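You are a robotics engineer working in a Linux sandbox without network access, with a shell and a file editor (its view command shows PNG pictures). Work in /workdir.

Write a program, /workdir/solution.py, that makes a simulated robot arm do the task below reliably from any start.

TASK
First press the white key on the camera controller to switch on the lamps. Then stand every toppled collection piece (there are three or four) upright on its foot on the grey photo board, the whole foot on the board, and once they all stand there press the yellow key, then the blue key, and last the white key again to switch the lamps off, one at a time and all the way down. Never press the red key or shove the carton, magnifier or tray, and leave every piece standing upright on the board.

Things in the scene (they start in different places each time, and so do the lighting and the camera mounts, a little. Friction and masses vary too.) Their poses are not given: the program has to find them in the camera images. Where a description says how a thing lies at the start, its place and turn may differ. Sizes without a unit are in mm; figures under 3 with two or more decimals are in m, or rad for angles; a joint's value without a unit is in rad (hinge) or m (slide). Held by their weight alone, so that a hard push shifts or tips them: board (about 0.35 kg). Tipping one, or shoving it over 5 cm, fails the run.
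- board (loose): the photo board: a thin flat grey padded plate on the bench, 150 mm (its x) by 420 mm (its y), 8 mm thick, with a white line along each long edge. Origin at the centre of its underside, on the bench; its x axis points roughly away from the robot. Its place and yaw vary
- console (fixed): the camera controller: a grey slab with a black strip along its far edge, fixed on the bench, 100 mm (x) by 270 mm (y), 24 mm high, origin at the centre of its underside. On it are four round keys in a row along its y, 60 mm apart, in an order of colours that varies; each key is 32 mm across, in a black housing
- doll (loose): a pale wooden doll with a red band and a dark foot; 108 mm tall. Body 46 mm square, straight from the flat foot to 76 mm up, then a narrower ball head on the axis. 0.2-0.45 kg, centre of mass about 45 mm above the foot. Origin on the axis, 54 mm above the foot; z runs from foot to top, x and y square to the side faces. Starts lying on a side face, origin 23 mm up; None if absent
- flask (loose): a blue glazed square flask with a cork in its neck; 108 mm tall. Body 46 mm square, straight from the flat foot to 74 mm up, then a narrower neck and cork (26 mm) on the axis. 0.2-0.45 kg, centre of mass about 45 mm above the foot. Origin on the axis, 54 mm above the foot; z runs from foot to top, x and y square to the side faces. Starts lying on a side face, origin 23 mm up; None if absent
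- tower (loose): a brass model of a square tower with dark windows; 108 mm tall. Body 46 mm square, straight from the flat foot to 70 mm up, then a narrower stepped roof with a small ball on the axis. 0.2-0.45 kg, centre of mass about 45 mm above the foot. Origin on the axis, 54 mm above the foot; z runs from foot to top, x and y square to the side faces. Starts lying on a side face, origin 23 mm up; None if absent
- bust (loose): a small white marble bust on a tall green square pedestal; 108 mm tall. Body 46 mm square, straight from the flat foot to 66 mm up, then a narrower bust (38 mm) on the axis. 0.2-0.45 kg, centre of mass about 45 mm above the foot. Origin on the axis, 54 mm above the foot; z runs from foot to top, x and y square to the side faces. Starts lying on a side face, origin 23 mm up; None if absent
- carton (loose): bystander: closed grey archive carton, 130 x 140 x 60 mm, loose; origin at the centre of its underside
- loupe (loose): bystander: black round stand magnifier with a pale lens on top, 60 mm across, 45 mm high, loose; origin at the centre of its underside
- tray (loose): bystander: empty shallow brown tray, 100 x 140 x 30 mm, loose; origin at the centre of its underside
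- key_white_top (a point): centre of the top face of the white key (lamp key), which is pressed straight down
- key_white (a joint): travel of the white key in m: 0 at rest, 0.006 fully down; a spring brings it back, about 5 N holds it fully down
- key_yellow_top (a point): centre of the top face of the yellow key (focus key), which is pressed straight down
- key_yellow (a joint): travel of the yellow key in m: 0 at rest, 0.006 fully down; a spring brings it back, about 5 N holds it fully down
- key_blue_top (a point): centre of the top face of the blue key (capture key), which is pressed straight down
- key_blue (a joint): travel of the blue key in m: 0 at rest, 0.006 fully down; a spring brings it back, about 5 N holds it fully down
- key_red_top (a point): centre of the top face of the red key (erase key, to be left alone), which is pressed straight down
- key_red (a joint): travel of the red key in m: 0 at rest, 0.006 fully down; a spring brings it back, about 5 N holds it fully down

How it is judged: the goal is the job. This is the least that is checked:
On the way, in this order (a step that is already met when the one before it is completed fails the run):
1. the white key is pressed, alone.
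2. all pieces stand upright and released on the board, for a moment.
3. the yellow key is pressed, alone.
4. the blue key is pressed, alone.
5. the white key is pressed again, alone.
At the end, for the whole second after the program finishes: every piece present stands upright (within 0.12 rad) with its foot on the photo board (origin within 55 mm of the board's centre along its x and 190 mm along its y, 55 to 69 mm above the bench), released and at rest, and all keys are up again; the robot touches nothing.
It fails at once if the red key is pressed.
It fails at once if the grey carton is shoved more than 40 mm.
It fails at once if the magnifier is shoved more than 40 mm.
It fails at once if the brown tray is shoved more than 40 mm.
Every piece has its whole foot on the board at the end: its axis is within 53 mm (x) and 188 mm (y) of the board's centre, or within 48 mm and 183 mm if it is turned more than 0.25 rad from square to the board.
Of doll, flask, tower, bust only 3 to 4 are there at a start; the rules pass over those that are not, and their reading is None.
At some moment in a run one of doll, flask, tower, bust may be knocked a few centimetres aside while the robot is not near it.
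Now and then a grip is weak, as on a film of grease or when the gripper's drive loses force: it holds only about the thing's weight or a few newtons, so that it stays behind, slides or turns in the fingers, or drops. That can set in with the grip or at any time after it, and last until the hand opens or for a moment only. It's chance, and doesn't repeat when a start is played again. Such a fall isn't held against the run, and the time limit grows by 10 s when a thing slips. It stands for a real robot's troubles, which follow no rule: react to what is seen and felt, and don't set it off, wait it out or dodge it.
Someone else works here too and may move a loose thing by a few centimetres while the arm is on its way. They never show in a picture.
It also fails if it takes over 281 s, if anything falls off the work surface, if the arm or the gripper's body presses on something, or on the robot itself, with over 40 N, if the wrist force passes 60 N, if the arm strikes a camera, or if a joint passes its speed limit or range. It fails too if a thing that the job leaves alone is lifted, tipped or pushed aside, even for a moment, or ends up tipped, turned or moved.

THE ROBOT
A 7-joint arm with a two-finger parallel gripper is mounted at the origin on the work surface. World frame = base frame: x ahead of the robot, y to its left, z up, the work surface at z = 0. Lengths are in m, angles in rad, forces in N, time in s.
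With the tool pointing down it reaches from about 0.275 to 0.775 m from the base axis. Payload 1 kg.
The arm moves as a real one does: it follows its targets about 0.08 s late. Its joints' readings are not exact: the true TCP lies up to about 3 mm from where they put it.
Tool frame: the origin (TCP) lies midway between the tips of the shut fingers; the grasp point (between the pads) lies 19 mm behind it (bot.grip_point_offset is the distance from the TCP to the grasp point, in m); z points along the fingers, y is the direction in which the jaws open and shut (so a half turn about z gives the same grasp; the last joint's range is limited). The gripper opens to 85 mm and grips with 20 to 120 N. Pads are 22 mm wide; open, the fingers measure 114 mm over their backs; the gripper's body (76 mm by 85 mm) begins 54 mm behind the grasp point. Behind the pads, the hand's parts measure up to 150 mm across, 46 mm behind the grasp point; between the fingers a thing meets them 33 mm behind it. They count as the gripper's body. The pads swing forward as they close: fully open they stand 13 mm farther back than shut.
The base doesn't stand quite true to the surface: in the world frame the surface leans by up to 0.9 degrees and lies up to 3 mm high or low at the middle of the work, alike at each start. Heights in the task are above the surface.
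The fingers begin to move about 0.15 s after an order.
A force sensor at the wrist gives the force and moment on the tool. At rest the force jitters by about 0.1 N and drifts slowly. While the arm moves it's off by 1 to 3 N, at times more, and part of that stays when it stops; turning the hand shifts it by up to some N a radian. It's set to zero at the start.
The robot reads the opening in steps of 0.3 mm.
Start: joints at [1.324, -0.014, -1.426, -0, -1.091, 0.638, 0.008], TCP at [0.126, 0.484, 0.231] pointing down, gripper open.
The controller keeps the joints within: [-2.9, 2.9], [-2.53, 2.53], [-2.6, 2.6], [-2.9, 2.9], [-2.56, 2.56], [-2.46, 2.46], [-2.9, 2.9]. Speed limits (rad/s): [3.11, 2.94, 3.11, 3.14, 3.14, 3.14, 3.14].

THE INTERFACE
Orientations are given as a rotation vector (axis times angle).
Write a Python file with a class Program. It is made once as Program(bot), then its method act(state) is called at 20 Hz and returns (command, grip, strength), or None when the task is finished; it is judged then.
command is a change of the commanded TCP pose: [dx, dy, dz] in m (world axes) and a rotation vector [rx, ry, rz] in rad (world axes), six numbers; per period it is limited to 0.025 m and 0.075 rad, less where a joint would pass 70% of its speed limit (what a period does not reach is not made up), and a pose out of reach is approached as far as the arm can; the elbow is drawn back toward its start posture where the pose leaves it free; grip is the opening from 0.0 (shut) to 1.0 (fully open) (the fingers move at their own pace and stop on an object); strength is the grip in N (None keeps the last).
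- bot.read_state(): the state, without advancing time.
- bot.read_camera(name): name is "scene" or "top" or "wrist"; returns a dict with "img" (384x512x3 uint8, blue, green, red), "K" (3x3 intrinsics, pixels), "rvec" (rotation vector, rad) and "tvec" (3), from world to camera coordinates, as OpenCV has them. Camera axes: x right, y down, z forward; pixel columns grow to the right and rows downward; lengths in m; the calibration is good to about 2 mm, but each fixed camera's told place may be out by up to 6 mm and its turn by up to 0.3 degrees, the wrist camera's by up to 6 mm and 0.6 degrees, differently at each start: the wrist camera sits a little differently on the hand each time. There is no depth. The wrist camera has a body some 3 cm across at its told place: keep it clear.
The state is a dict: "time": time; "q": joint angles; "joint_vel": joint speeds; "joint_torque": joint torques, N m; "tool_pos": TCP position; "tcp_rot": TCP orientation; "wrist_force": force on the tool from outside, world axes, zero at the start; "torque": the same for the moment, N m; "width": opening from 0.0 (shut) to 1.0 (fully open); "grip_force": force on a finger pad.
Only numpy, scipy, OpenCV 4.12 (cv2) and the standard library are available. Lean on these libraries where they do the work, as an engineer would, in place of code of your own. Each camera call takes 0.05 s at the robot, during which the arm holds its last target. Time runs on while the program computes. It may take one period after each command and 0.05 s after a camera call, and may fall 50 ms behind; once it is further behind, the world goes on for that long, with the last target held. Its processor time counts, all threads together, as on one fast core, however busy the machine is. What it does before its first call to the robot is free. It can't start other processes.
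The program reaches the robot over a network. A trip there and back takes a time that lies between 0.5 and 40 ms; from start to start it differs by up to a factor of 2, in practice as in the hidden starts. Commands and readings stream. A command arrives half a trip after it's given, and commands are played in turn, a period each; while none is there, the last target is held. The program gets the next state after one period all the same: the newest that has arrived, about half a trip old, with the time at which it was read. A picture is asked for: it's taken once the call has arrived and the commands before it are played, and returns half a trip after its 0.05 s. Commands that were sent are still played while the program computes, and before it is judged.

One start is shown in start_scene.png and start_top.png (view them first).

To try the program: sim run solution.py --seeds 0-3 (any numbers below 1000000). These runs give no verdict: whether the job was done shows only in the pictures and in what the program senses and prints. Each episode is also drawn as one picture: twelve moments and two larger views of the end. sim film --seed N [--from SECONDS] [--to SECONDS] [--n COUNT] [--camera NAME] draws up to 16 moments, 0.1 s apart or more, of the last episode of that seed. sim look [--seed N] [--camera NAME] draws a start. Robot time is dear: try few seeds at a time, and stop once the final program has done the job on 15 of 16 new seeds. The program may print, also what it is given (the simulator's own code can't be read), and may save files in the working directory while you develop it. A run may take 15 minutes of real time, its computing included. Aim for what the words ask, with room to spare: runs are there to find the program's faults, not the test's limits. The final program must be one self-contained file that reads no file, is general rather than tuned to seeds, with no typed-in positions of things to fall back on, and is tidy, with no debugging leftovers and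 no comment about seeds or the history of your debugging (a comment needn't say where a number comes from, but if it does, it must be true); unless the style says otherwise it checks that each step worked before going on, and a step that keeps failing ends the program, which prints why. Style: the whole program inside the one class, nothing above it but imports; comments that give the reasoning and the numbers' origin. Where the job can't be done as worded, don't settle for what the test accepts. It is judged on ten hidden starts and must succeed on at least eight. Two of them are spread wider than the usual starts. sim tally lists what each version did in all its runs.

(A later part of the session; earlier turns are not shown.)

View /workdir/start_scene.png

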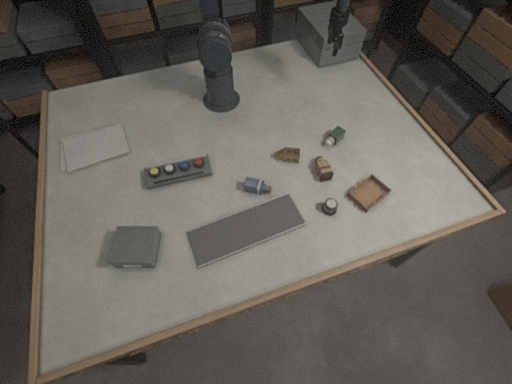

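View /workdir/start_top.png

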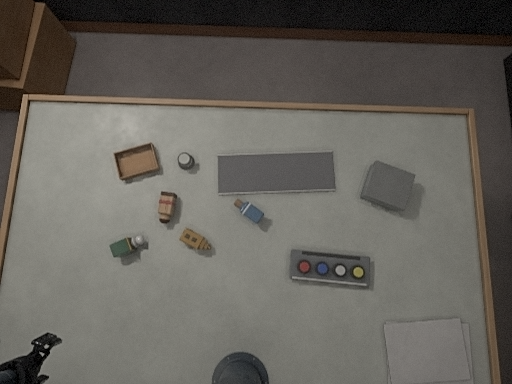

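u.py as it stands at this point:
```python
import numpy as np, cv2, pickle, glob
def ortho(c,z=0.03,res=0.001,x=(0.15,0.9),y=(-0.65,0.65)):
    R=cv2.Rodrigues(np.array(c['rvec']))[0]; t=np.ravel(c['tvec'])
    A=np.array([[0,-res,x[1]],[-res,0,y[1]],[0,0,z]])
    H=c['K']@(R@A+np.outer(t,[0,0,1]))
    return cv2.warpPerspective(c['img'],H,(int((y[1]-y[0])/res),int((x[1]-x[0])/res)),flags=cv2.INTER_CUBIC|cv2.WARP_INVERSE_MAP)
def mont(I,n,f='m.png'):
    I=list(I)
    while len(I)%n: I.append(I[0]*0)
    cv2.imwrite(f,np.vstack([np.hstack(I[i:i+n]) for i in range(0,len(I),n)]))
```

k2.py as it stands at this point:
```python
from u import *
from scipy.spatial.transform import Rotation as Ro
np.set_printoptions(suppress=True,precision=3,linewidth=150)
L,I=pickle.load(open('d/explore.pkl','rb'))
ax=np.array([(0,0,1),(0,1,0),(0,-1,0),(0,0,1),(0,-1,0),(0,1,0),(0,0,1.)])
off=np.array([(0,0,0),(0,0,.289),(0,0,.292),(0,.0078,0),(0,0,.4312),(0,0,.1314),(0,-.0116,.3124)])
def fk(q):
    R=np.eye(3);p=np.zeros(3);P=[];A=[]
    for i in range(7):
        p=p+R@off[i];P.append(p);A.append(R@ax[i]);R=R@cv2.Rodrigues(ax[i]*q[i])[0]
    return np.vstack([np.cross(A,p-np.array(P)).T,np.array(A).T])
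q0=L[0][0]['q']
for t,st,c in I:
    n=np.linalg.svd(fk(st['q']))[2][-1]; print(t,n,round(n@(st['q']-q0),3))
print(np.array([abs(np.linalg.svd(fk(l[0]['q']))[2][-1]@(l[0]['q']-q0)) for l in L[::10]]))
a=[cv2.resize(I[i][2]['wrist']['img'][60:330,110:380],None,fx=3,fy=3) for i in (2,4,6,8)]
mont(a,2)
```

```bash
cd /workdir; cat > a_head.py <<'E'
import itertools
from types import SimpleNamespace

import cv2
import numpy as np
from scipy.ndimage import convolve1d
from scipy.optimize import least_squares, linear_sum_assignment, minimize
from scipy.spatial.transform import Rotation


class Program:
    """Stands the toppled pieces on the photo board and works the controller's keys.

    A lying piece is gripped across its body with the hand leaning towards its head. A quarter turn
    about the jaw axis then stands it up and leaves the hand leaning the other way, clear of the
    bench. The fixed cameras find things to about 1 cm; the wrist camera, calibrated on the keys,
    refines that and watches the piece in the fingers. The bench is surveyed afresh after every
    piece, so a dropped or knocked piece is simply one more piece to do.

    The jaw axis is always level, so a pose of hand or thing is (x, y, z, yaw, pitch). The hand's
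    frame is at the TCP, with z up the arm and x towards the wrist camera. A piece's frame is at its
    centre of mass, with z from foot to top: pitch 0 stands, pitch +-pi/2 lies.
    The job is written as generators that yield one command per period.
    """

    class Failed(Exception):
        """A step kept failing; the message says which."""

    PERIOD = 0.05

    # Arm: each joint's axis and its offset from the joint before (the last offset runs on to the
    # TCP), fitted to recorded joint and TCP readings.
    AXES = np.array([(0, 0, 1), (0, 1, 0), (0, -1, 0), (0, 0, 1), (0, -1, 0), (0, 1, 0), (0, 0, 1.)])
    LINKS = np.array([(0, 0, 0), (0, 0, .289), (0, 0, .292), (0, .0078, 0), (0, 0, .4312),
                      (0, 0, .1314), (0, -.0116, .3124)])
    # The stated ranges, less 0.1 rad because the real elbow lags behind the modelled one.
    JOINT_RANGE = np.array([2.9, 2.53, 2.6, 2.9, 2.56, 2.46, 2.9]) - 0.1
    TOOL_TO_HAND = np.diag([1., -1., -1.])
    FULL_OPENING = 0.085
    # Some ten times what the heaviest piece (4.4 N, held 1 cm off its centre of mass) needs.
    STRENGTH = 70.0

    # Sizes from the task; the keys' height was found by touch.
    PIECES = ("doll", "flask", "tower", "bust")
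    SHOULDER = {"doll": .076, "flask": .074, "tower": .070, "bust": .066}
    HALF, TALL, CENTRE = 0.023, 0.108, 0.045
    SIZES = {"board": (.150, .420, .008), "carton": (.130, .140, .060), "tray": (.100, .140, .030),
             "loupe": (.060, .060, .045), "console": (.100, .270, .047)}
    KEY_HEIGHT = 0.047
    KEY_ROW = np.array([-.09, -.03, .03, .09])
    KEY_BGR = {"white": (1, 1, 1), "yellow": (.4, .95, 1), "blue": (1, .5, .4), "red": (.35, .35, 1)}

    # Paints, read off camera pictures: hue and its tolerance in degrees, and the saturations at
    # which a pixel begins to count and counts fully. Bench, board and shadows stay below those.
    PAINTS = {"wood": (52, 24, .10, .28), "brass": (66, 20, .14, .42), "red": (8, 26, .25, .50),
              "brown": (22, 36, .08, .22), "blue": (-135, 28, .10, .28), "green": (152, 36, .06, .20),
              "cork": (46, 26, .10, .30)}
    # Looks, measured in close-up pictures: a stack of (corners, paint, bottom, top, half width at
    # the bottom, half width at the top) in mm above the foot. Twelve corners stand for round.
    SHAPES = {
        "doll": [(4, "brown", 0, 12, 23, 23), (4, "wood", 12, 30, 22.5, 22.5), (4, "red", 30, 42, 23, 23),
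                 (4, "wood", 42, 76, 22.5, 22.5), (12, "wood", 76, 85, 10, 17), (12, "wood", 85, 94, 17, 17),
                 (12, "brown", 94, 102, 17, 14), (12, "brown", 102, 108, 14, 5)],
        "flask": [(4, "blue", 0, 57, 22.5, 22.5), (4, "pale", 57, 64, 23, 23), (4, "blue", 64, 74, 22.5, 22.5),
                  (12, "blue", 74, 86, 21, 13), (12, "cork", 86, 108, 12.5, 13)],
        "tower": [(4, "brass", 0, 70, 23, 23), (4, "brass", 70, 84, 17, 17), (4, "brass", 84, 96, 11, 11),
                  (12, "brass", 96, 108, 6.5, 5)],
        "bust": [(4, "green", 0, 60, 23, 23), (4, "brass", 60, 66, 23, 23), (4, "green", 66, 66.1, 21, 21),
                 (12, "pale", 66.1, 80, 14, 18), (12, "pale", 80, 108, 15, 13)],
        "tray": [(4, "cork", 0, 30, (50, 70), (50, 70))],
        "loupe": [(12, "black", 0, 44, 30, 24), (12, "lens", 44, 45, 19, 19)]}
    # The tower's windows: half width, and bottom and top of each, in mm.
    WINDOWS = (7, ((17, 32), (42, 57)))
    # The part of the bench that is searched (centre and half sizes): all in reach, inside the rim.
    FIELD = (np.array([.54, 0.]), np.array([.40, .70]))
    # Fits of a piece that is there score about 0.5 to 1, fits to other things below 0.2.
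    SEEN = 0.25

E
cat > b_geo.py <<'E'
    # ------------------------------------------------------------------ geometry

    @staticmethod
    def frame(pose):
        """The 4x4 matrix of a pose, or of each pose in an array."""
        pose = np.asarray(pose, float)
        cy, sy = np.cos(pose[..., 3]), np.sin(pose[..., 3])
        cp, sp = np.cos(pose[..., 4]), np.sin(pose[..., 4])
        o = 0 * cy
        rows = np.array([cy * cp, -sy, cy * sp, pose[..., 0], sy * cp, cy, sy * sp, pose[..., 1],
                         -sp, o, cp, pose[..., 2], o, o, o, o + 1])
        return rows.T.reshape(pose.shape[:-1] + (4, 4))

    @staticmethod
    def rigid(rotvec, shift):
        matrix = np.eye(4)
        matrix[:3, :3] = cv2.Rodrigues(np.array(rotvec, float))[0]
        matrix[:3, 3] = np.ravel(shift)
        return matrix

    @staticmethod
    def transform(matrix, points):
        return points @ np.swapaxes(matrix[..., :3, :3], -1, -2) + matrix[..., None, :3, 3]

    @staticmethod
    def raised(pose, height):
        return pose + np.array([0, 0, height, 0, 0])

    def backed_off(self, pose, distance):
        """The hand's pose drawn back along its own axis."""
        return np.r_[pose[:3] + distance * self.frame(pose)[:3, 2], pose[3:]]

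    def hand_for(self, piece, hold):
        """The hand's pose that puts a piece at `piece`, if its pose in the hand's frame is `hold`."""
        hand = np.array([0, 0, 0, piece[3], piece[4] - hold[4]])
        hand[:3] = piece[:3] - self.frame(hand)[:3, :3] @ hold[:3]
        return hand

    def measured_hand(self):
        matrix = self.rigid(self.state["tcp_rot"], self.state["tool_pos"])
        matrix[:3, :3] = matrix[:3, :3] @ self.TOOL_TO_HAND
        return matrix

    def width(self):
        return self.state["width"] * self.FULL_OPENING

    def bench(self, xy):
        """Height of the leaning bench at a point or points."""
        return self.plane[0] + (np.asarray(xy)[..., :2] - self.FIELD[0]) @ self.plane[1:]

    def note_bench(self, xy, height, error):
        """Refits the bench's plane with one more measured height. The first three rows hold it to
        what the task allows: 3 mm up or down and 0.9 degrees of lean."""
        self.heights.append(np.r_[1, xy[:2] - self.FIELD[0], height] / error)
        rows = np.vstack([np.eye(3, 4) / [[.003], [.012], [.012]], self.heights])
        self.plane = np.linalg.lstsq(rows[:, :3], rows[:, 3], rcond=None)[0]

    def on_board(self, xy):
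        """A point's x and y in the board's frame."""
        board = self.things["board"]
        return (xy[:2] - board[:2]) @ self.frame(board)[:2, :2]

    def resting(self, name, xy, yaw, pitch=0.0):
        """The pose of a thing at rest on the bench or, for a piece over the board, on the board."""
        z = self.bench(xy)
        if name in self.PIECES:
            z += self.HALF if pitch else self.CENTRE
            if np.all(np.abs(self.on_board(xy)) < np.array(self.SIZES["board"][:2]) / 2):
                z += self.SIZES["board"][2]
        return np.array([xy[0], xy[1], z, yaw, pitch])

    def forward(self, q):
        """The joints' places (the last is the TCP), their axes and the hand's rotation."""
        turn, place, places, axes = np.eye(3), np.zeros(3), [], []
        for link, axis, angle in zip(self.LINKS, self.AXES, q):
            place = place + turn @ link
            places.append(place)
            axes.append(turn @ axis)
            turn = turn @ cv2.Rodrigues(axis * angle)[0]
        return np.array(places), np.array(axes), turn * [-1, 1, -1]

    def joints_for(self, pose, q=None):
        """The joints the controller will choose for a pose (those nearest its start posture), or
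        None if the arm can't take it with room to spare."""
        if q is None:
            bearing = np.arctan2(pose[1], pose[0])
            q = np.r_[bearing, self.posture[1:6], bearing - pose[3]]
        goal = self.frame(pose)
        for _ in range(25):
            places, axes, turn = self.forward(q)
            error = np.r_[goal[:3, 3] - places[6], cv2.Rodrigues(goal[:3, :3] @ turn.T)[0].ravel()]
            jacobian = np.vstack([np.cross(axes, places[6] - places).T, axes.T])
            pull = 0.6 * (self.posture - q)
            step = pull + jacobian.T @ np.linalg.solve(jacobian @ jacobian.T + 1e-7 * np.eye(6),
                                                       error - jacobian @ pull)
            size = np.abs(step).max()
            q = q + step * min(1, 0.4 / (size + 1e-9))
            if size < 0.01:
                # Keep the elbow bent, the forearm from rolling over and the wrist off the base.
                fine = (np.all(np.abs(q) < self.JOINT_RANGE) and q[2] < -0.3 and abs(q[3]) < 1.4
                        and np.hypot(*places[5, :2]) > 0.23)
                return q if fine else None
        return None

    def finger_outline(self, opening):
        """Stations along a finger, tip first: half width, inner face, back, height above the TCP.
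        They follow the task's gripper sizes; the pads swing on a link about 57.5 mm long, which
        gives the stated 13 mm between open and shut."""
        a = opening / 2
        z = .0572 - np.sqrt(.0575 ** 2 - (a - .0057) ** 2)
        return np.array([(.011, a, a + .008, z), (.011, a, a + .0145, z + .020), (.011, a, a + .0145, z + .036),
                         (.019, a, a + .033, z + .050), (.019, .02, .066, .105)])

    def hand_spheres(self, opening):
        """The hand as rows of (x, y, z, radius): dense at the fingertips, coarse further up."""
        outline = self.finger_outline(opening)
        stations = np.vstack([np.linspace(a, b, 4, endpoint=False) for a, b in zip(outline, outline[1:])])
        rows = [(across * half, side * y, z, 0) for half, inner, back, z in stations for y in (inner, back)
                for side in (-1, 1) for across in ((-1, -.5, 0, .5, 1) if y == back else (-1, 1))]
        ring = np.linspace(0, 2 * np.pi, 12, endpoint=False)
        rows += [(.040 * np.cos(a), .045 * np.sin(a), z, .002) for z in (.075, .1, .125, .15) for a in ring]
        # Forearm, wrist motor (its size is taken from pictures) and camera.
        rows += [(0, 0, .19, .05), (0, 0, .23, .05), (0, 0, .312, .11), (*self.mount[:3, 3], .024)]
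        return np.array(rows)

    def piece_spheres(self, name, pose):
        """Points on a piece's outline, as spheres without radius."""
        levels = [(z, self.HALF) for z in np.linspace(0, self.SHOULDER[name], 5)] + [(.092, .016), (self.TALL, .012)]
        points = np.array([(i * half, j * half, z - self.CENTRE) for z, half in levels
                           for i in (-1, 0, 1) for j in (-1, 0, 1) if i or j])
        return np.c_[self.transform(self.frame(pose), points), np.zeros(len(points))]

    def boxes(self, name):
        """A thing as boxes (centre height, half sizes) in its own frame. What must be left alone is
        made 3 mm larger all round."""
        if name in self.PIECES:
            top = self.SHOULDER[name]
            return [(top / 2 - self.CENTRE, (self.HALF, self.HALF, top / 2)),
                    ((top + self.TALL) / 2 - self.CENTRE, (.016, .016, (self.TALL - top) / 2))]
        half = np.array(self.SIZES[name]) / 2
        return [(half[2], half + (0 if name == "board" else .003))]

    def clearance(self, poses, spheres, ignore=()):
        """For each pose, the least distance (up to 5 cm) from spheres carried at it to the things."""
        points = self.transform(self.frame(np.atleast_2d(poses)), spheres[:, :3])
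        radii = np.broadcast_to(spheres[:, 3], points.shape[:2])
        least = np.full(points.shape[:2], 0.05)
        for name, pose in self.things.items():
            if name in ignore:
                continue
            span = np.linalg.norm(self.SIZES.get(name, (.14,))) / 2 + .06 + radii
            near = (np.abs(points[..., 0] - pose[0]) < span) & (np.abs(points[..., 1] - pose[1]) < span)
            local = self.frame(pose)[:3, :3].T @ (points[near] - pose[:3]).T
            for height, half in self.boxes(name):
                out = np.abs(local - [[0], [0], [height]]) - np.reshape(half, (3, 1))
                distance = np.linalg.norm(np.maximum(out, 0), axis=0) + np.minimum(out.max(axis=0), 0)
                least[near] = np.minimum(least[near], distance - radii[near])
        return least.min(axis=1)

    def headroom(self, poses, spheres):
        """For each pose, the least height of the spheres above the bench."""
        points = self.transform(self.frame(np.atleast_2d(poses)), spheres[:, :3])
        return (points[..., 2] - spheres[:, 3] - self.bench(points)).min(axis=1)

E
cat > c_vis.py <<'E'
    # ------------------------------------------------------------------ vision

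    def look(self, camera):
        """Takes a picture (with the arm at rest) and works out its colours and what the arm hides."""
        shot = self.bot.read_camera(camera)
        hand = self.measured_hand()
        if camera == "wrist":
            place = hand @ self.mount
        else:
            place = np.linalg.inv(self.rigid(shot["rvec"], shot["tvec"]))
            place[:3, 3] += self.camera_shift[camera]
        view = SimpleNamespace(camera=camera, hand=hand, K=np.array(shot["K"]), eye=place[:3, 3])
        view.P = view.K @ np.linalg.inv(place)[:3]
        view.bgr = cv2.GaussianBlur(shot["img"].astype(np.float32), (0, 0), 0.9 if camera == "wrist" else 0.5)
        blue, green, red = cv2.split(view.bgr)
        # Colour differences over brightness hardly change in shadow; the 15 calms noise in the dark.
        light = (blue + green + red) / 3 + 15
        view.colour = cv2.merge([(red - green) / light, (green - blue) / light, light])
        # The brighter half of any picture is mostly bench. Only part of its tint is the lighting's.
        sample = view.colour[::8, ::8].reshape(-1, 3)
        sample = sample[np.hypot(sample[:, 0], sample[:, 1]) < 0.15]
        bench = np.median(sample[sample[:, 2] >= np.median(sample[:, 2])], axis=0)
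        view.colour[..., :2] -= 0.7 * bench[:2]
        view.colour[..., 2] /= bench[2]
        view.free = self.unhidden(view)
        return view

    @staticmethod
    def project(view, points):
        """Pixels and depths of world points."""
        image = points @ view.P[:, :3].T + view.P[:, 3]
        depth = np.maximum(image[..., 2:], 0.01)
        return image[..., :2] / depth, depth[..., 0]

    def unhidden(self, view):
        """1 where the robot does not hide the scene, else 0."""
        free = np.ones(view.bgr.shape[:2], np.float32)
        outline = self.finger_outline(self.width())
        for side, k in itertools.product((-1, 1), range(len(outline) - 1)):
            corners = np.array([(across * half, side * y, z) for half, inner, back, z in outline[k:k + 2]
                                for y in (inner, back) for across in (-1, 1)])
            pixels, _ = self.project(view, self.transform(view.hand, corners))
            cv2.fillConvexPoly(free, cv2.convexHull(np.int32(pixels)), 0)
        if view.camera != "wrist":
            places = self.forward(self.state["q"])[0]
            for start, end, radius in zip(places, places[1:], (.09, .09, .09, .085, .085, .045)):
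                pixels, depths = self.project(view, np.linspace(start, end, 10)[:8])
                for pixel, depth in zip(pixels, depths):
                    cv2.circle(free, np.int32(pixel).tolist(), int(view.K[0, 0] * radius / depth), 0, -1)
        return free

    def visible_share(self, view, name, pose):
        """The share of a piece's outline that is in the picture and not behind the robot."""
        pixels, _ = self.project(view, self.piece_spheres(name, pose)[:, :3])
        return cv2.remap(view.free, np.float32(pixels[None]), None, cv2.INTER_NEAREST).mean()

    def flatten(self, view, image, centre, half, yaw, height, cell, border=cv2.BORDER_CONSTANT):
        """Resamples an image onto a level grid (columns along its x) at a height above the bench.
        Also returns the matrix from (column, row, 1) to the world."""
        turn = self.frame([0, 0, 0, yaw, 0])[:3, :2]
        corner = np.r_[centre[:2], self.bench(centre) + height] - turn @ half
        to_world = np.c_[turn * cell, corner]
        flat = cv2.warpPerspective(image, view.P @ np.vstack([to_world, [0, 0, 1]]),
                                   np.int32(2 * np.asarray(half) / cell + 1.5).tolist(),
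                                   flags=cv2.INTER_LINEAR | cv2.WARP_INVERSE_MAP, borderMode=border)
        return flat, to_world

    def scan(self, name, respond, yaws):
        """The place and yaw where `respond(centre, half, yaw, cell)` peaks: first coarsely over the
        field, or near where the thing last was, then finely."""
        centre, half = self.FIELD[0], self.FIELD[1] + [.1, 0]
        close = np.array(self.SIZES[name][:2]) / 2
        if name in self.things:
            centre, half, yaws = self.things[name], close + .10, self.things[name][3] + np.arange(-.36, .37, .06)
        for cell in (.005, .002):
            peaks = []
            for yaw in yaws:
                response, to_world = respond(centre, half, yaw, cell)
                _, value, _, at = cv2.minMaxLoc(response)
                peaks.append((value, yaw, to_world @ [*at, 1]))
            _, yaw, centre = max(peaks, key=lambda peak: peak[0])
            half, yaws = close + .03, yaw + np.arange(-.06, .061, .012)
        return self.resting(name, centre, yaw)

    def find_slab(self, name, views):
        """The board or the carton: grey on grey, so found by the four edges of its top, where it gets
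        darker going in. Each step in brightness is capped, so length counts rather than contrast."""
        size = self.SIZES[name]
        others = [other for other in ("console", "board") if other != name and name == "carton"]
        images = [cv2.merge([np.log(view.colour[..., 2]), self.unclaimed(view, others)]) for view in views]

        def respond(centre, half, yaw, cell):
            edges = 0
            for view, image in zip(views, images):
                flat, to_world = self.flatten(view, image, centre, half, yaw, size[2], cell)
                sides = []
                for k, sign in itertools.product((0, 1), (-1, 1)):
                    step = sign * round(.0045 / cell)
                    rise = np.roll(flat[..., 0], -step, 1 - k) - np.roll(flat[..., 0], step, 1 - k)
                    length = int(size[1 - k] / cell) | 1
                    along = cv2.blur(np.clip(rise, -.05, .3) * (flat[..., 1] > .99), (length, 1) if k else (1, length),
                                     borderType=cv2.BORDER_CONSTANT)
                    shift = np.eye(2, 3)
                    # The board's dark face ends at the white lines, some 7 mm inside its long edges.
                    shift[k, 2] = -sign * (size[k] / 2 - (.007 if name == "board" and k == 0 else 0)) / cell
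                    sides.append(cv2.warpAffine(along, shift, along.shape[::-1]))
                edges = edges + np.array(sides)
            # The root makes four fair edges beat two strong ones.
            return np.sqrt(np.maximum(edges, 0)).sum(axis=0), to_world

        return self.scan(name, respond, np.arange(-.8, .81, .06 if name == "board" else .12))

    def key_response(self, view, centre, half, yaw, cell):
        """How much each spot looks like a key: a bright disc of 16 mm radius in a black ring."""
        flat, to_world = self.flatten(view, view.bgr, centre, half, yaw, self.KEY_HEIGHT - .002, cell,
                                      cv2.BORDER_REPLICATE)
        bright = np.log(np.maximum.reduce(cv2.split(flat)) + 10)
        n = int(.023 / cell) + 1
        radius = np.hypot(*np.mgrid[-n:n + 1, -n:n + 1]) * cell
        disc, ring = radius < .0155, (radius > .017) & (radius < .023)
        return cv2.filter2D(bright, -1, disc / disc.sum() - ring / ring.sum()), bright, to_world

    def find_console(self, view):
        """The console, as the place where even the weakest of four keys in a row shows best."""
        def respond(centre, half, yaw, cell):
            response, _, to_world = self.key_response(view, centre, half, yaw, cell)
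            keys = np.array([np.roll(response, round(y / cell), 0) for y in self.KEY_ROW])
            return keys.min(axis=0) + 0.3 * keys.mean(axis=0), to_world

        return self.scan("console", respond, np.arange(-1.2, 1.21, .06))

    def key_tops(self, console):
        return self.transform(self.frame(console), np.array([(0, y, self.KEY_HEIGHT) for y in self.KEY_ROW]))

    def key_order(self, view):
        """Each colour's place in the row of keys."""
        pixels, _ = self.project(view, self.key_tops(self.things["console"]))
        seen = np.array([cv2.getRectSubPix(view.bgr, (3, 3), pixel.tolist()).mean(axis=(0, 1)) for pixel in pixels])
        seen /= seen.max(axis=1, keepdims=True)
        misfit = np.linalg.norm(np.array(list(self.KEY_BGR.values()))[:, None] - seen, axis=2)
        return dict(zip(self.KEY_BGR, linear_sum_assignment(misfit ** 2)[1]))

    def key_pixels(self, view):
        """The centres of the keys that show whole in a wrist picture, by place in the row."""
        found, cell = {}, .0007
        for index, top in enumerate(self.key_tops(self.things["console"])):
            response, bright, to_world = self.key_response(view, top, np.full(2, .045), 0, cell)
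            rim = round(.023 / cell)
            column, row = np.add(cv2.minMaxLoc(response[rim:-rim, rim:-rim])[3], rim)
            distance = np.hypot(*(np.indices(bright.shape) - np.reshape([row, column], (2, 1, 1)))) * cell
            level = (np.median(bright[distance < .014]) + np.median(bright[np.abs(distance - .020) < .002])) / 2
            rows, columns = np.nonzero((bright > level) & (distance < .020))
            if not 0.8 < len(rows) * cell ** 2 / (np.pi * .016 ** 2) < 1.3 or response[row, column] < 0.25:
                continue
            centre = to_world @ [columns.mean(), rows.mean(), 1]
            if self.flatten(view, view.free, centre, np.full(2, .018), 0, self.KEY_HEIGHT, .006)[0].min() > .99:
                found[index] = self.project(view, centre)[0]
        return found

    def build_model(self, name):
        """A thing's corners in its own frame, and which of them make up each painted part."""
        corners, parts, windows = [], [], []
        drop = self.CENTRE if name in self.PIECES else 0
        paints = sorted({part[1] for part in self.SHAPES[name]}) + ["window"] * (name == "tower")
        for count, paint, bottom, top, *halves in self.SHAPES[name]:
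            angles = (np.arange(count) + .5) * 2 * np.pi / count
            ring = np.c_[np.cos(angles), np.sin(angles)] * (np.sqrt(2) if count == 4 else 1)
            parts.append((slice(len(corners), len(corners) + 2 * count), paints.index(paint) + 1,
                          bottom / 1000 - drop, top / 1000 - drop))
            corners += [(*xy, z) for z, half in zip((bottom, top), halves) for xy in ring * half]
        if name == "tower":
            half, spans = self.WINDOWS
            for (i, j), span in itertools.product(((1, 0), (0, 1), (-1, 0), (0, -1)), spans):
                windows.append((slice(len(corners), len(corners) + 4), i, j))
                corners += [(23 * i + t * j, 23 * j + t * i, z) for t in (-half, half) for z in span]
        corners = np.c_[np.array(corners) / 1000 - [0, 0, drop], np.ones(len(corners))]
        return SimpleNamespace(corners=corners, parts=parts, windows=windows, paints=paints)

    def draw(self, name, matrix, projection, eye, shape):
        """A picture of a thing's paint numbers. Its parts are convex and stacked along its axis, so
        painting them in order of distance along that axis hides what should be hidden."""
        model = self.models[name]
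        image = model.corners @ (projection @ matrix).T
        pixels = np.int32(16 * image[:, :2] / np.maximum(image[:, 2:], .01))
        x, y, z = ((eye - matrix[:3, 3]) @ matrix[:3, :3]).tolist()
        canvas = np.zeros(shape, np.uint8)
        for corners, paint, _, _ in sorted(model.parts, key=lambda part: -max(part[2] - z, z - part[3])):
            cv2.fillConvexPoly(canvas, cv2.convexHull(pixels[corners]), paint, shift=4)
        for corners, i, j in model.windows:
            if i * x + j * y > self.HALF:
                cv2.fillConvexPoly(canvas, cv2.convexHull(pixels[corners]), len(model.paints), shift=4)
        return canvas

    def unclaimed(self, view, names):
        """The view's unhidden pixels, without those that the named slabs and boxes account for."""
        free = view.free.copy()
        for name in names:
            corners = np.array(list(itertools.product((-.5, .5), (-.5, .5), (0, 1)))) * self.SIZES[name]
            if name == "console":
                corners[1::2, :2] *= (.45, .85)  # only the keys are this high
            pixels, _ = self.project(view, self.transform(self.frame(self.things[name]), corners))
            cv2.fillConvexPoly(free, cv2.convexHull(np.int32(pixels + .5)), 0)
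        return free

    def evidence(self, name, colour):
        """For each of a thing's paints, how much each pixel speaks for (up to 1) or against (down to
        -1) showing that paint. Another paint of the same thing counts as neither."""
        paints = self.models[name].paints
        a, b, light = cv2.split(colour)
        saturation, hue = cv2.cartToPolar(a, b, angleInDegrees=True)
        grey = np.clip((.25 - saturation) / .15, 0, 1)
        if name == "loupe":
            dark = np.clip((.62 - light) / .2, 0, 1)
            return np.array([2 * dark * grey - 1, (1 - dark) * grey - .5])
        match = {}
        for paint in set(paints) & set(self.PAINTS):
            centre, tolerance, low, full = self.PAINTS[paint]
            off = np.abs(hue - centre % 360)
            off = np.square(np.minimum(off, 360 - off) / tolerance)
            match[paint] = np.clip((saturation - low) / (full - low), 0, 1) / (1 + off * off * off)
        if name == "doll":  # its foot and hair differ from its wood mainly by being dark
            match["brown"] *= np.clip((.8 - light) / .25, 0, 1)
        anywhere = np.max(list(match.values()), axis=0)
        gain = {paint: value + anywhere - 1 for paint, value in match.items()}
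        # Pale parts look like the bench; windows are greyer and darker than the brass round them.
        gain["pale"] = 0.5 * (grey - 1)
        gain["window"] = np.clip((.6 - saturation) / .3, 0, 1) * np.clip((1 - light) / .4, 0, 1)
        return np.array([gain[paint] for paint in paints])

    def scorer(self, name, views, centre, radius=0.11, carrier=np.eye(4), claimed=()):
        """A function that scores a pose (in the frame `carrier`) of a thing near `centre`: the
        evidence summed over its drawn outline, in units of a piece's side (46 x 108 mm) per view."""
        patches = []
        for view in views:
            cell = .0006 if view.camera == "wrist" else .0014
            size = int(2 * radius / cell)
            pixel, depth = self.project(view, centre[:3])
            zoom = depth / view.K[0, 0] / cell
            crop = np.array([[zoom, 0, size / 2 - zoom * pixel[0]], [0, zoom, size / 2 - zoom * pixel[1]], [0, 0, 1]])
            colour, free = (cv2.warpAffine(image, crop[:2], (size, size))
                            for image in (view.colour, self.unclaimed(view, claimed)))
            patches.append((crop @ view.P, view.eye, self.evidence(name, colour) * free, cell ** 2))

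        def score(pose):
            matrix, total = carrier @ self.frame(pose), 0.0
            for projection, eye, gains, area in patches:
                canvas = self.draw(name, matrix, projection, eye, gains.shape[1:])
                x, y, w, h = cv2.boundingRect(canvas)
                for paint, gain in enumerate(gains, 1):
                    total += area * float(gain[y:y + h, x:x + w][canvas[y:y + h, x:x + w] == paint].sum())
            return total / (2 * self.HALF * self.TALL * len(views))

        return score

    @staticmethod
    def polish(score, pose, steps):
        """Climbs to the best pose nearby. `steps` are the first strides; 0 keeps a coordinate fixed."""
        basis = np.diag(steps)[np.nonzero(steps)]
        simplex = np.vstack([np.zeros(len(basis)), np.eye(len(basis))])
        best = minimize(lambda u: -score(pose + u @ basis), simplex[0], method="Nelder-Mead",
                        options=dict(initial_simplex=simplex, xatol=.06, fatol=.01, maxfev=35 * len(basis)))
        return -best.fun, pose + best.x @ basis

    def candidates(self, name, views, claimed):
        """Fits of a thing, as (score, pose), at the three spots of the field most like it in colour."""
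        cell, heat = .005, 0
        for view in views:
            image = cv2.merge([view.colour, self.unclaimed(view, claimed)])
            flat, to_world = self.flatten(view, image, *self.FIELD, 0, .035, cell)
            gains = self.evidence(name, flat[..., :3])
            telling = [paint not in ("pale", "window", "lens") for paint in self.models[name].paints]
            heat = heat + (gains[telling].max(axis=0) + 1) / 2 * flat[..., 3]
        heat = cv2.blur(heat, (19, 19) if name == "tray" else (9, 9))
        if name in self.PIECES:
            turns = [(yaw, np.pi / 2) for yaw in np.arange(16) * np.pi / 8] + [(yaw, 0) for yaw in (-.5, 0, .5)]
        else:
            turns = [(yaw, 0) for yaw in np.arange(8 if name == "tray" else 1) * np.pi / 8]
        fits = []
        for _ in range(3):
            _, value, _, at = cv2.minMaxLoc(heat)
            if value < 0.25:
                break
            cv2.circle(heat, at, 11, 0, -1)
            spot = to_world @ [*at, 1]
            score = self.scorer(name, views, spot, claimed=claimed)
            starts = sorted((self.resting(name, spot, *turn) for turn in turns), key=score, reverse=True)
            if name in self.PIECES:  # head and foot are easily confused: try both ways, and standing
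                lying = next(pose for pose in starts if pose[4])
                starts = [lying, lying + [0, 0, 0, np.pi, 0], next(pose for pose in starts if not pose[4])]
            else:
                starts = starts[:1]
            fits.append(max((self.polish(score, pose, [.008, .008, 0, .2, 0]) for pose in starts),
                            key=lambda fit: fit[0]))
        return fits

    def survey(self):
        """Finds everything loose with the fixed cameras."""
        views = [self.look("top"), self.look("scene")]
        for name in ("board", "carton"):
            self.things[name] = self.find_slab(name, views)
        for name, claimed in (("tray", ["console"]), ("loupe", ["console", "board", "carton"])):
            if name in self.things:
                score = self.scorer(name, views, self.things[name], claimed=claimed)
                if score(self.things[name]) > 0.93 * self.scores[name]:
                    continue  # it fits as well as before, so it has not been moved
            fits = self.candidates(name, views, claimed)
            if fits:
                self.scores[name], self.things[name] = max(fits, key=lambda fit: fit[0])
        # Doll and tower are alike in colour: the best fit takes a spot, and no other piece may share it.
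        claimed = [name for name in ("console", "tray") if name in self.things]
        fits = [(*fit, name) for name in self.PIECES for fit in self.candidates(name, views, claimed)]
        found = {}
        for score, pose, name in sorted(fits, key=lambda fit: -fit[0]):
            if (score > self.SEEN and name not in found
                    and all(np.linalg.norm(pose[:2] - other[:2]) > .04 for other in found.values())):
                found[name], self.scores[name] = pose, score
        self.things = {name: pose for name, pose in self.things.items() if name not in self.PIECES} | found
        self.piece_count = max(self.piece_count, len(found))

E
cat > d_init.py <<'E'
    def __init__(self, bot):
        cv2.setNumThreads(1)  # all threads' time is charged, and the pictures are small
        self.bot = bot
        self.models = {name: self.build_model(name) for name in self.SHAPES}
        self.state = bot.read_state()
        self.posture = np.array(self.state["q"])
        self.commanded = self.measured_hand()
        self.pose = np.r_[self.commanded[:3, 3], np.arctan2(self.commanded[1, 0], self.commanded[0, 0]), 0]
        self.opening = self.FULL_OPENING
        shot = bot.read_camera("wrist")
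        self.mount = np.linalg.inv(self.rigid(shot["rvec"], shot["tvec"]) @ self.commanded)
        self.camera_shift = {"top": np.zeros(3), "scene": np.zeros(3)}
        self.plane, self.heights = np.zeros(3), []
        self.things, self.scores, self.keys = {}, {}, {}
        self.piece_count = 3  # the least there can be; raised when more are seen
        self.script = self.job()

    def act(self, state):
        self.state = state
        try:
            command = next(self.script)
        except StopIteration:
            return None
        except self.Failed as reason:
            print(f"Stopped at {state['time']:.0f} s: {reason}")
            return None
        return command, self.opening / self.FULL_OPENING, self.STRENGTH

E
cat > off.py <<'E'
from u import *
import time
np.set_printoptions(suppress=True,precision=4,linewidth=170)
import os
src=''.join(open(f).read() for f in ('a_head.py','d_init.py','b_geo.py','c_vis.py'))+'    def job(self): yield\n' if not os.path.exists('solution.py') else open('solution.py').read()
exec(src)
class Bot:
    grip_point_offset=.0187
    def __init__(s,D): s.D=D
    def read_state(s): return s.D['st']
    def read_camera(s,n): return s.D[n]
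def overlay(p,v,img,things,z=1):
    img=cv2.resize(img,None,fx=z,fy=z,interpolation=cv2.INTER_CUBIC)
    S=np.array([[z,0,(z-1)/2],[0,z,(z-1)/2],[0,0,1]])
    for n,pose in things.items():
        M=pose if np.ndim(pose)==2 else p.frame(pose)
        if n in p.models:
            c=p.draw(n,M,S@v.P,v.eye,img.shape[:2])
            e=(c!=np.roll(c,1,0))|(c!=np.roll(c,1,1)); img[e]=(0,255,255) if n!='doll' else (255,255,0)
        else:
            c=np.array([(-.5,-.5,1),(-.5,.5,1),(.5,.5,1),(.5,-.5,1)])*p.SIZES[n]
            px=p.project(v,p.transform(M,c))[0]*z+(z-1)/2
            cv2.polylines(img,[np.int32(px+.5)],True,(0,255,0))
    return img
def starts():
    L,I=pickle.load(open('d/explore.pkl','rb'))
    return [dict(I[0][2],st=I[0][1])]+[pickle.load(open(f,'rb')) for f in sorted(glob.glob('d/s*'))]
if __name__=='__main__':
  O=[]
  for D in starts():
    p=Program(Bot(D)); t=time.time()
    oc=p.candidates
    def c(n,*a):
        r=oc(n,*a); print(n,[round(f[0],2) for f in r],end=' '); return r
    p.candidates=c
    v=p.look('top'); p.things['console']=p.find_console(v); print([k for k,_ in sorted(p.key_order(v).items(),key=lambda x:x[1])])
    c2=p.find_console(p.look('scene')); p.camera_shift['scene']=(p.things['console']-c2)[:3]; print(p.camera_shift['scene'],time.time()-t)
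    p.survey(); print('t',time.time()-t)
    O.append(overlay(p,v,D['top']['img'],p.things,2)[220:600,160:920])
  mont(O,2)
E
python3 off.py
```

View /workdir/m.png

```text
['blue', 'yellow', 'white', 'red']
[-0.013   0.0101  0.    ] 0.11014580726623535
tray [np.float64(1.65), np.float64(1.69), np.float64(-1.28)] loupe [np.float64(-0.15), np.float64(0.2), np.float64(-0.22)] doll [np.float64(0.43), np.float64(-0.15), np.float64(0.42)] flask [np.float64(-0.03), np.float64(-0.5), np.float64(-0.03)] tower [np.float64(-0.08), np.float64(-0.07), np.float64(-0.68)] bust [np.float64(-0.1), np.float64(-0.31), np.float64(-0.3)] t 0.760761022567749
['white', 'yellow', 'red', 'blue']
[-0.0073 -0.0036  0.    ] 0.10767340660095215
tray [np.float64(-0.15), np.float64(-1.27), np.float64(-0.1)] loupe [np.float64(0.03), np.float64(-0.19), np.float64(-0.21)] doll [np.float64(0.29), np.float64(0.29), np.float64(0.29)] flask [np.float64(-0.15), np.float64(-0.55), np.float64(0.0)] tower [np.float64(-0.08), np.float64(-0.08)] bust [np.float64(-0.3), np.float64(-0.21), np.float64(-0.36)] t 0.7627849578857422
['white', 'red', 'blue', 'yellow']
[-0.013  -0.0007  0.    ] 0.09508013725280762
tray [np.float64(0.6), np.float64(0.72), np.float64(0.66)] loupe [np.float64(0.14), np.float64(-0.23), np.float64(-0.02)] doll [np.float64(0.16), np.float64(-0.22), np.float64(-0.22)] flask [np.float64(-0.22), np.float64(-0.43), np.float64(-0.23)] tower [np.float64(-0.13), np.float64(-0.15)] bust [np.float64(0.06), np.float64(-0.33), np.float64(-0.34)] t 0.6708478927612305
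['red', 'blue', 'yellow', 'white']
[-0.0021 -0.0039  0.    ] 0.10235953330993652
tray [np.float64(0.14), np.float64(0.13), np.float64(0.2)] loupe [np.float64(0.11), np.float64(-0.31)] doll [np.float64(0.04), np.float64(0.03), np.float64(-0.51)] flask [np.float64(-0.39), np.float64(-0.41), np.float64(-0.35)] tower [] bust [np.float64(-0.14)] t 0.6546146869659424
['red', 'yellow', 'blue', 'white']
[-0.0113  0.0072  0.    ] 0.11783123016357422
tray [np.float64(1.07), np.float64(1.14), np.float64(-1.25)] loupe [np.float64(0.13), np.float64(-0.31), np.float64(-0.04)] doll [np.float64(0.37), np.float64(-0.07), np.float64(0.37)] flask [np.float64(-0.1), np.float64(-0.56), np.float64(-0.11)] tower [np.float64(-0.14), np.float64(-0.14)] bust [np.float64(0.13), np.float64(-0.34), np.float64(-0.35)] t 0.7322144508361816
['blue', 'yellow', 'white', 'red']
[ 0.0001 -0.0067  0.    ] 0.09105944633483887
tray [np.float64(1.37), np.float64(1.43), np.float64(-0.62)] loupe [np.float64(0.17), np.float64(-0.18), np.float64(0.0)] doll [np.float64(0.45), np.float64(0.04), np.float64(0.45)] flask [np.float64(-0.16), np.float64(-0.36), np.float64(-0.16)] tower [np.float64(-0.03), np.float64(-0.02)] bust [np.float64(0.2), np.float64(-0.29), np.float64(0.0)] t 0.7209110260009766
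['white', 'red', 'yellow', 'blue']
[ 0.0025 -0.0014  0.    ] 0.09146285057067871
tray [np.float64(1.07), np.float64(1.09), np.float64(0.65)] loupe [np.float64(0.17), np.float64(-0.07), np.float64(-0.19)] doll [np.float64(-0.04), np.float64(-0.06), np.float64(-0.07)] flask [np.float64(-0.34), np.float64(-0.4), np.float64(-0.36)] tower [np.float64(-0.18), np.float64(-0.19)] bust [np.float64(-0.15), np.float64(-0.32), np.float64(-0.33)] t 0.7006456851959229
['blue', 'white', 'red', 'yellow']
[-0.0084 -0.0031  0.    ] 0.08697700500488281
tray [np.float64(-0.02), np.float64(0.19), np.float64(0.12)] loupe [np.float64(-0.11), np.float64(0.14), np.float64(-0.21)] doll [np.float64(0.15), np.float64(-0.32), np.float64(0.16)] flask [np.float64(-0.13), np.float64(-0.51), np.float64(-0.51)] tower [np.float64(-0.18), np.float64(-0.18)] bust [np.float64(-0.09), np.float64(-0.32), np.float64(-0.32)] t 0.6791384220123291
['white', 'blue', 'yellow', 'red']
[0.0014 0.0037 0.    ] 0.08538150787353516
tray [np.float64(0.48), np.float64(0.48), np.float64(0.49)] loupe [np.float64(-0.13), np.float64(0.1), np.float64(-0.14)] doll [np.float64(0.12), np.float64(-0.03), np.float64(0.11)] flask [np.float64(-0.29), np.float64(-0.4), np.float64(-0.33)] tower [np.float64(-0.15), np.float64(-0.15)] bust [np.float64(0.05), np.float64(-0.37), np.float64(0.0)] t 0.727043628692627
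['red', 'yellow', 'white', 'blue']
[-0.004  0.005  0.   ] 0.11268281936645508
tray [np.float64(1.39), np.float64(1.43), np.float64(-0.56)] loupe [np.float64(0.2), np.float64(0.0), np.float64(-0.1)] doll [np.float64(0.36), np.float64(0.22), np.float64(0.36)] flask [np.float64(-0.18), np.float64(-0.19), np.float64(-0.35)] tower [np.float64(-0.05), np.float64(-0.05)] bust [np.float64(0.1), np.float64(-0.33), np.float64(-0.31)] t 0.7104413509368896
['yellow', 'white', 'red', 'blue']
[0.0079 0.0016 0.    ] 0.10186076164245605
tray [np.float64(0.89), np.float64(0.91), np.float64(0.8)] loupe [np.float64(0.06), np.float64(-0.2), np.float64(-0.25)] doll [np.float64(-0.32), np.float64(-0.32)] flask [np.float64(-0.33), np.float64(-0.53), np.float64(-0.52)] tower [] bust [np.float64(-0.19)] t 0.6679410934448242
```

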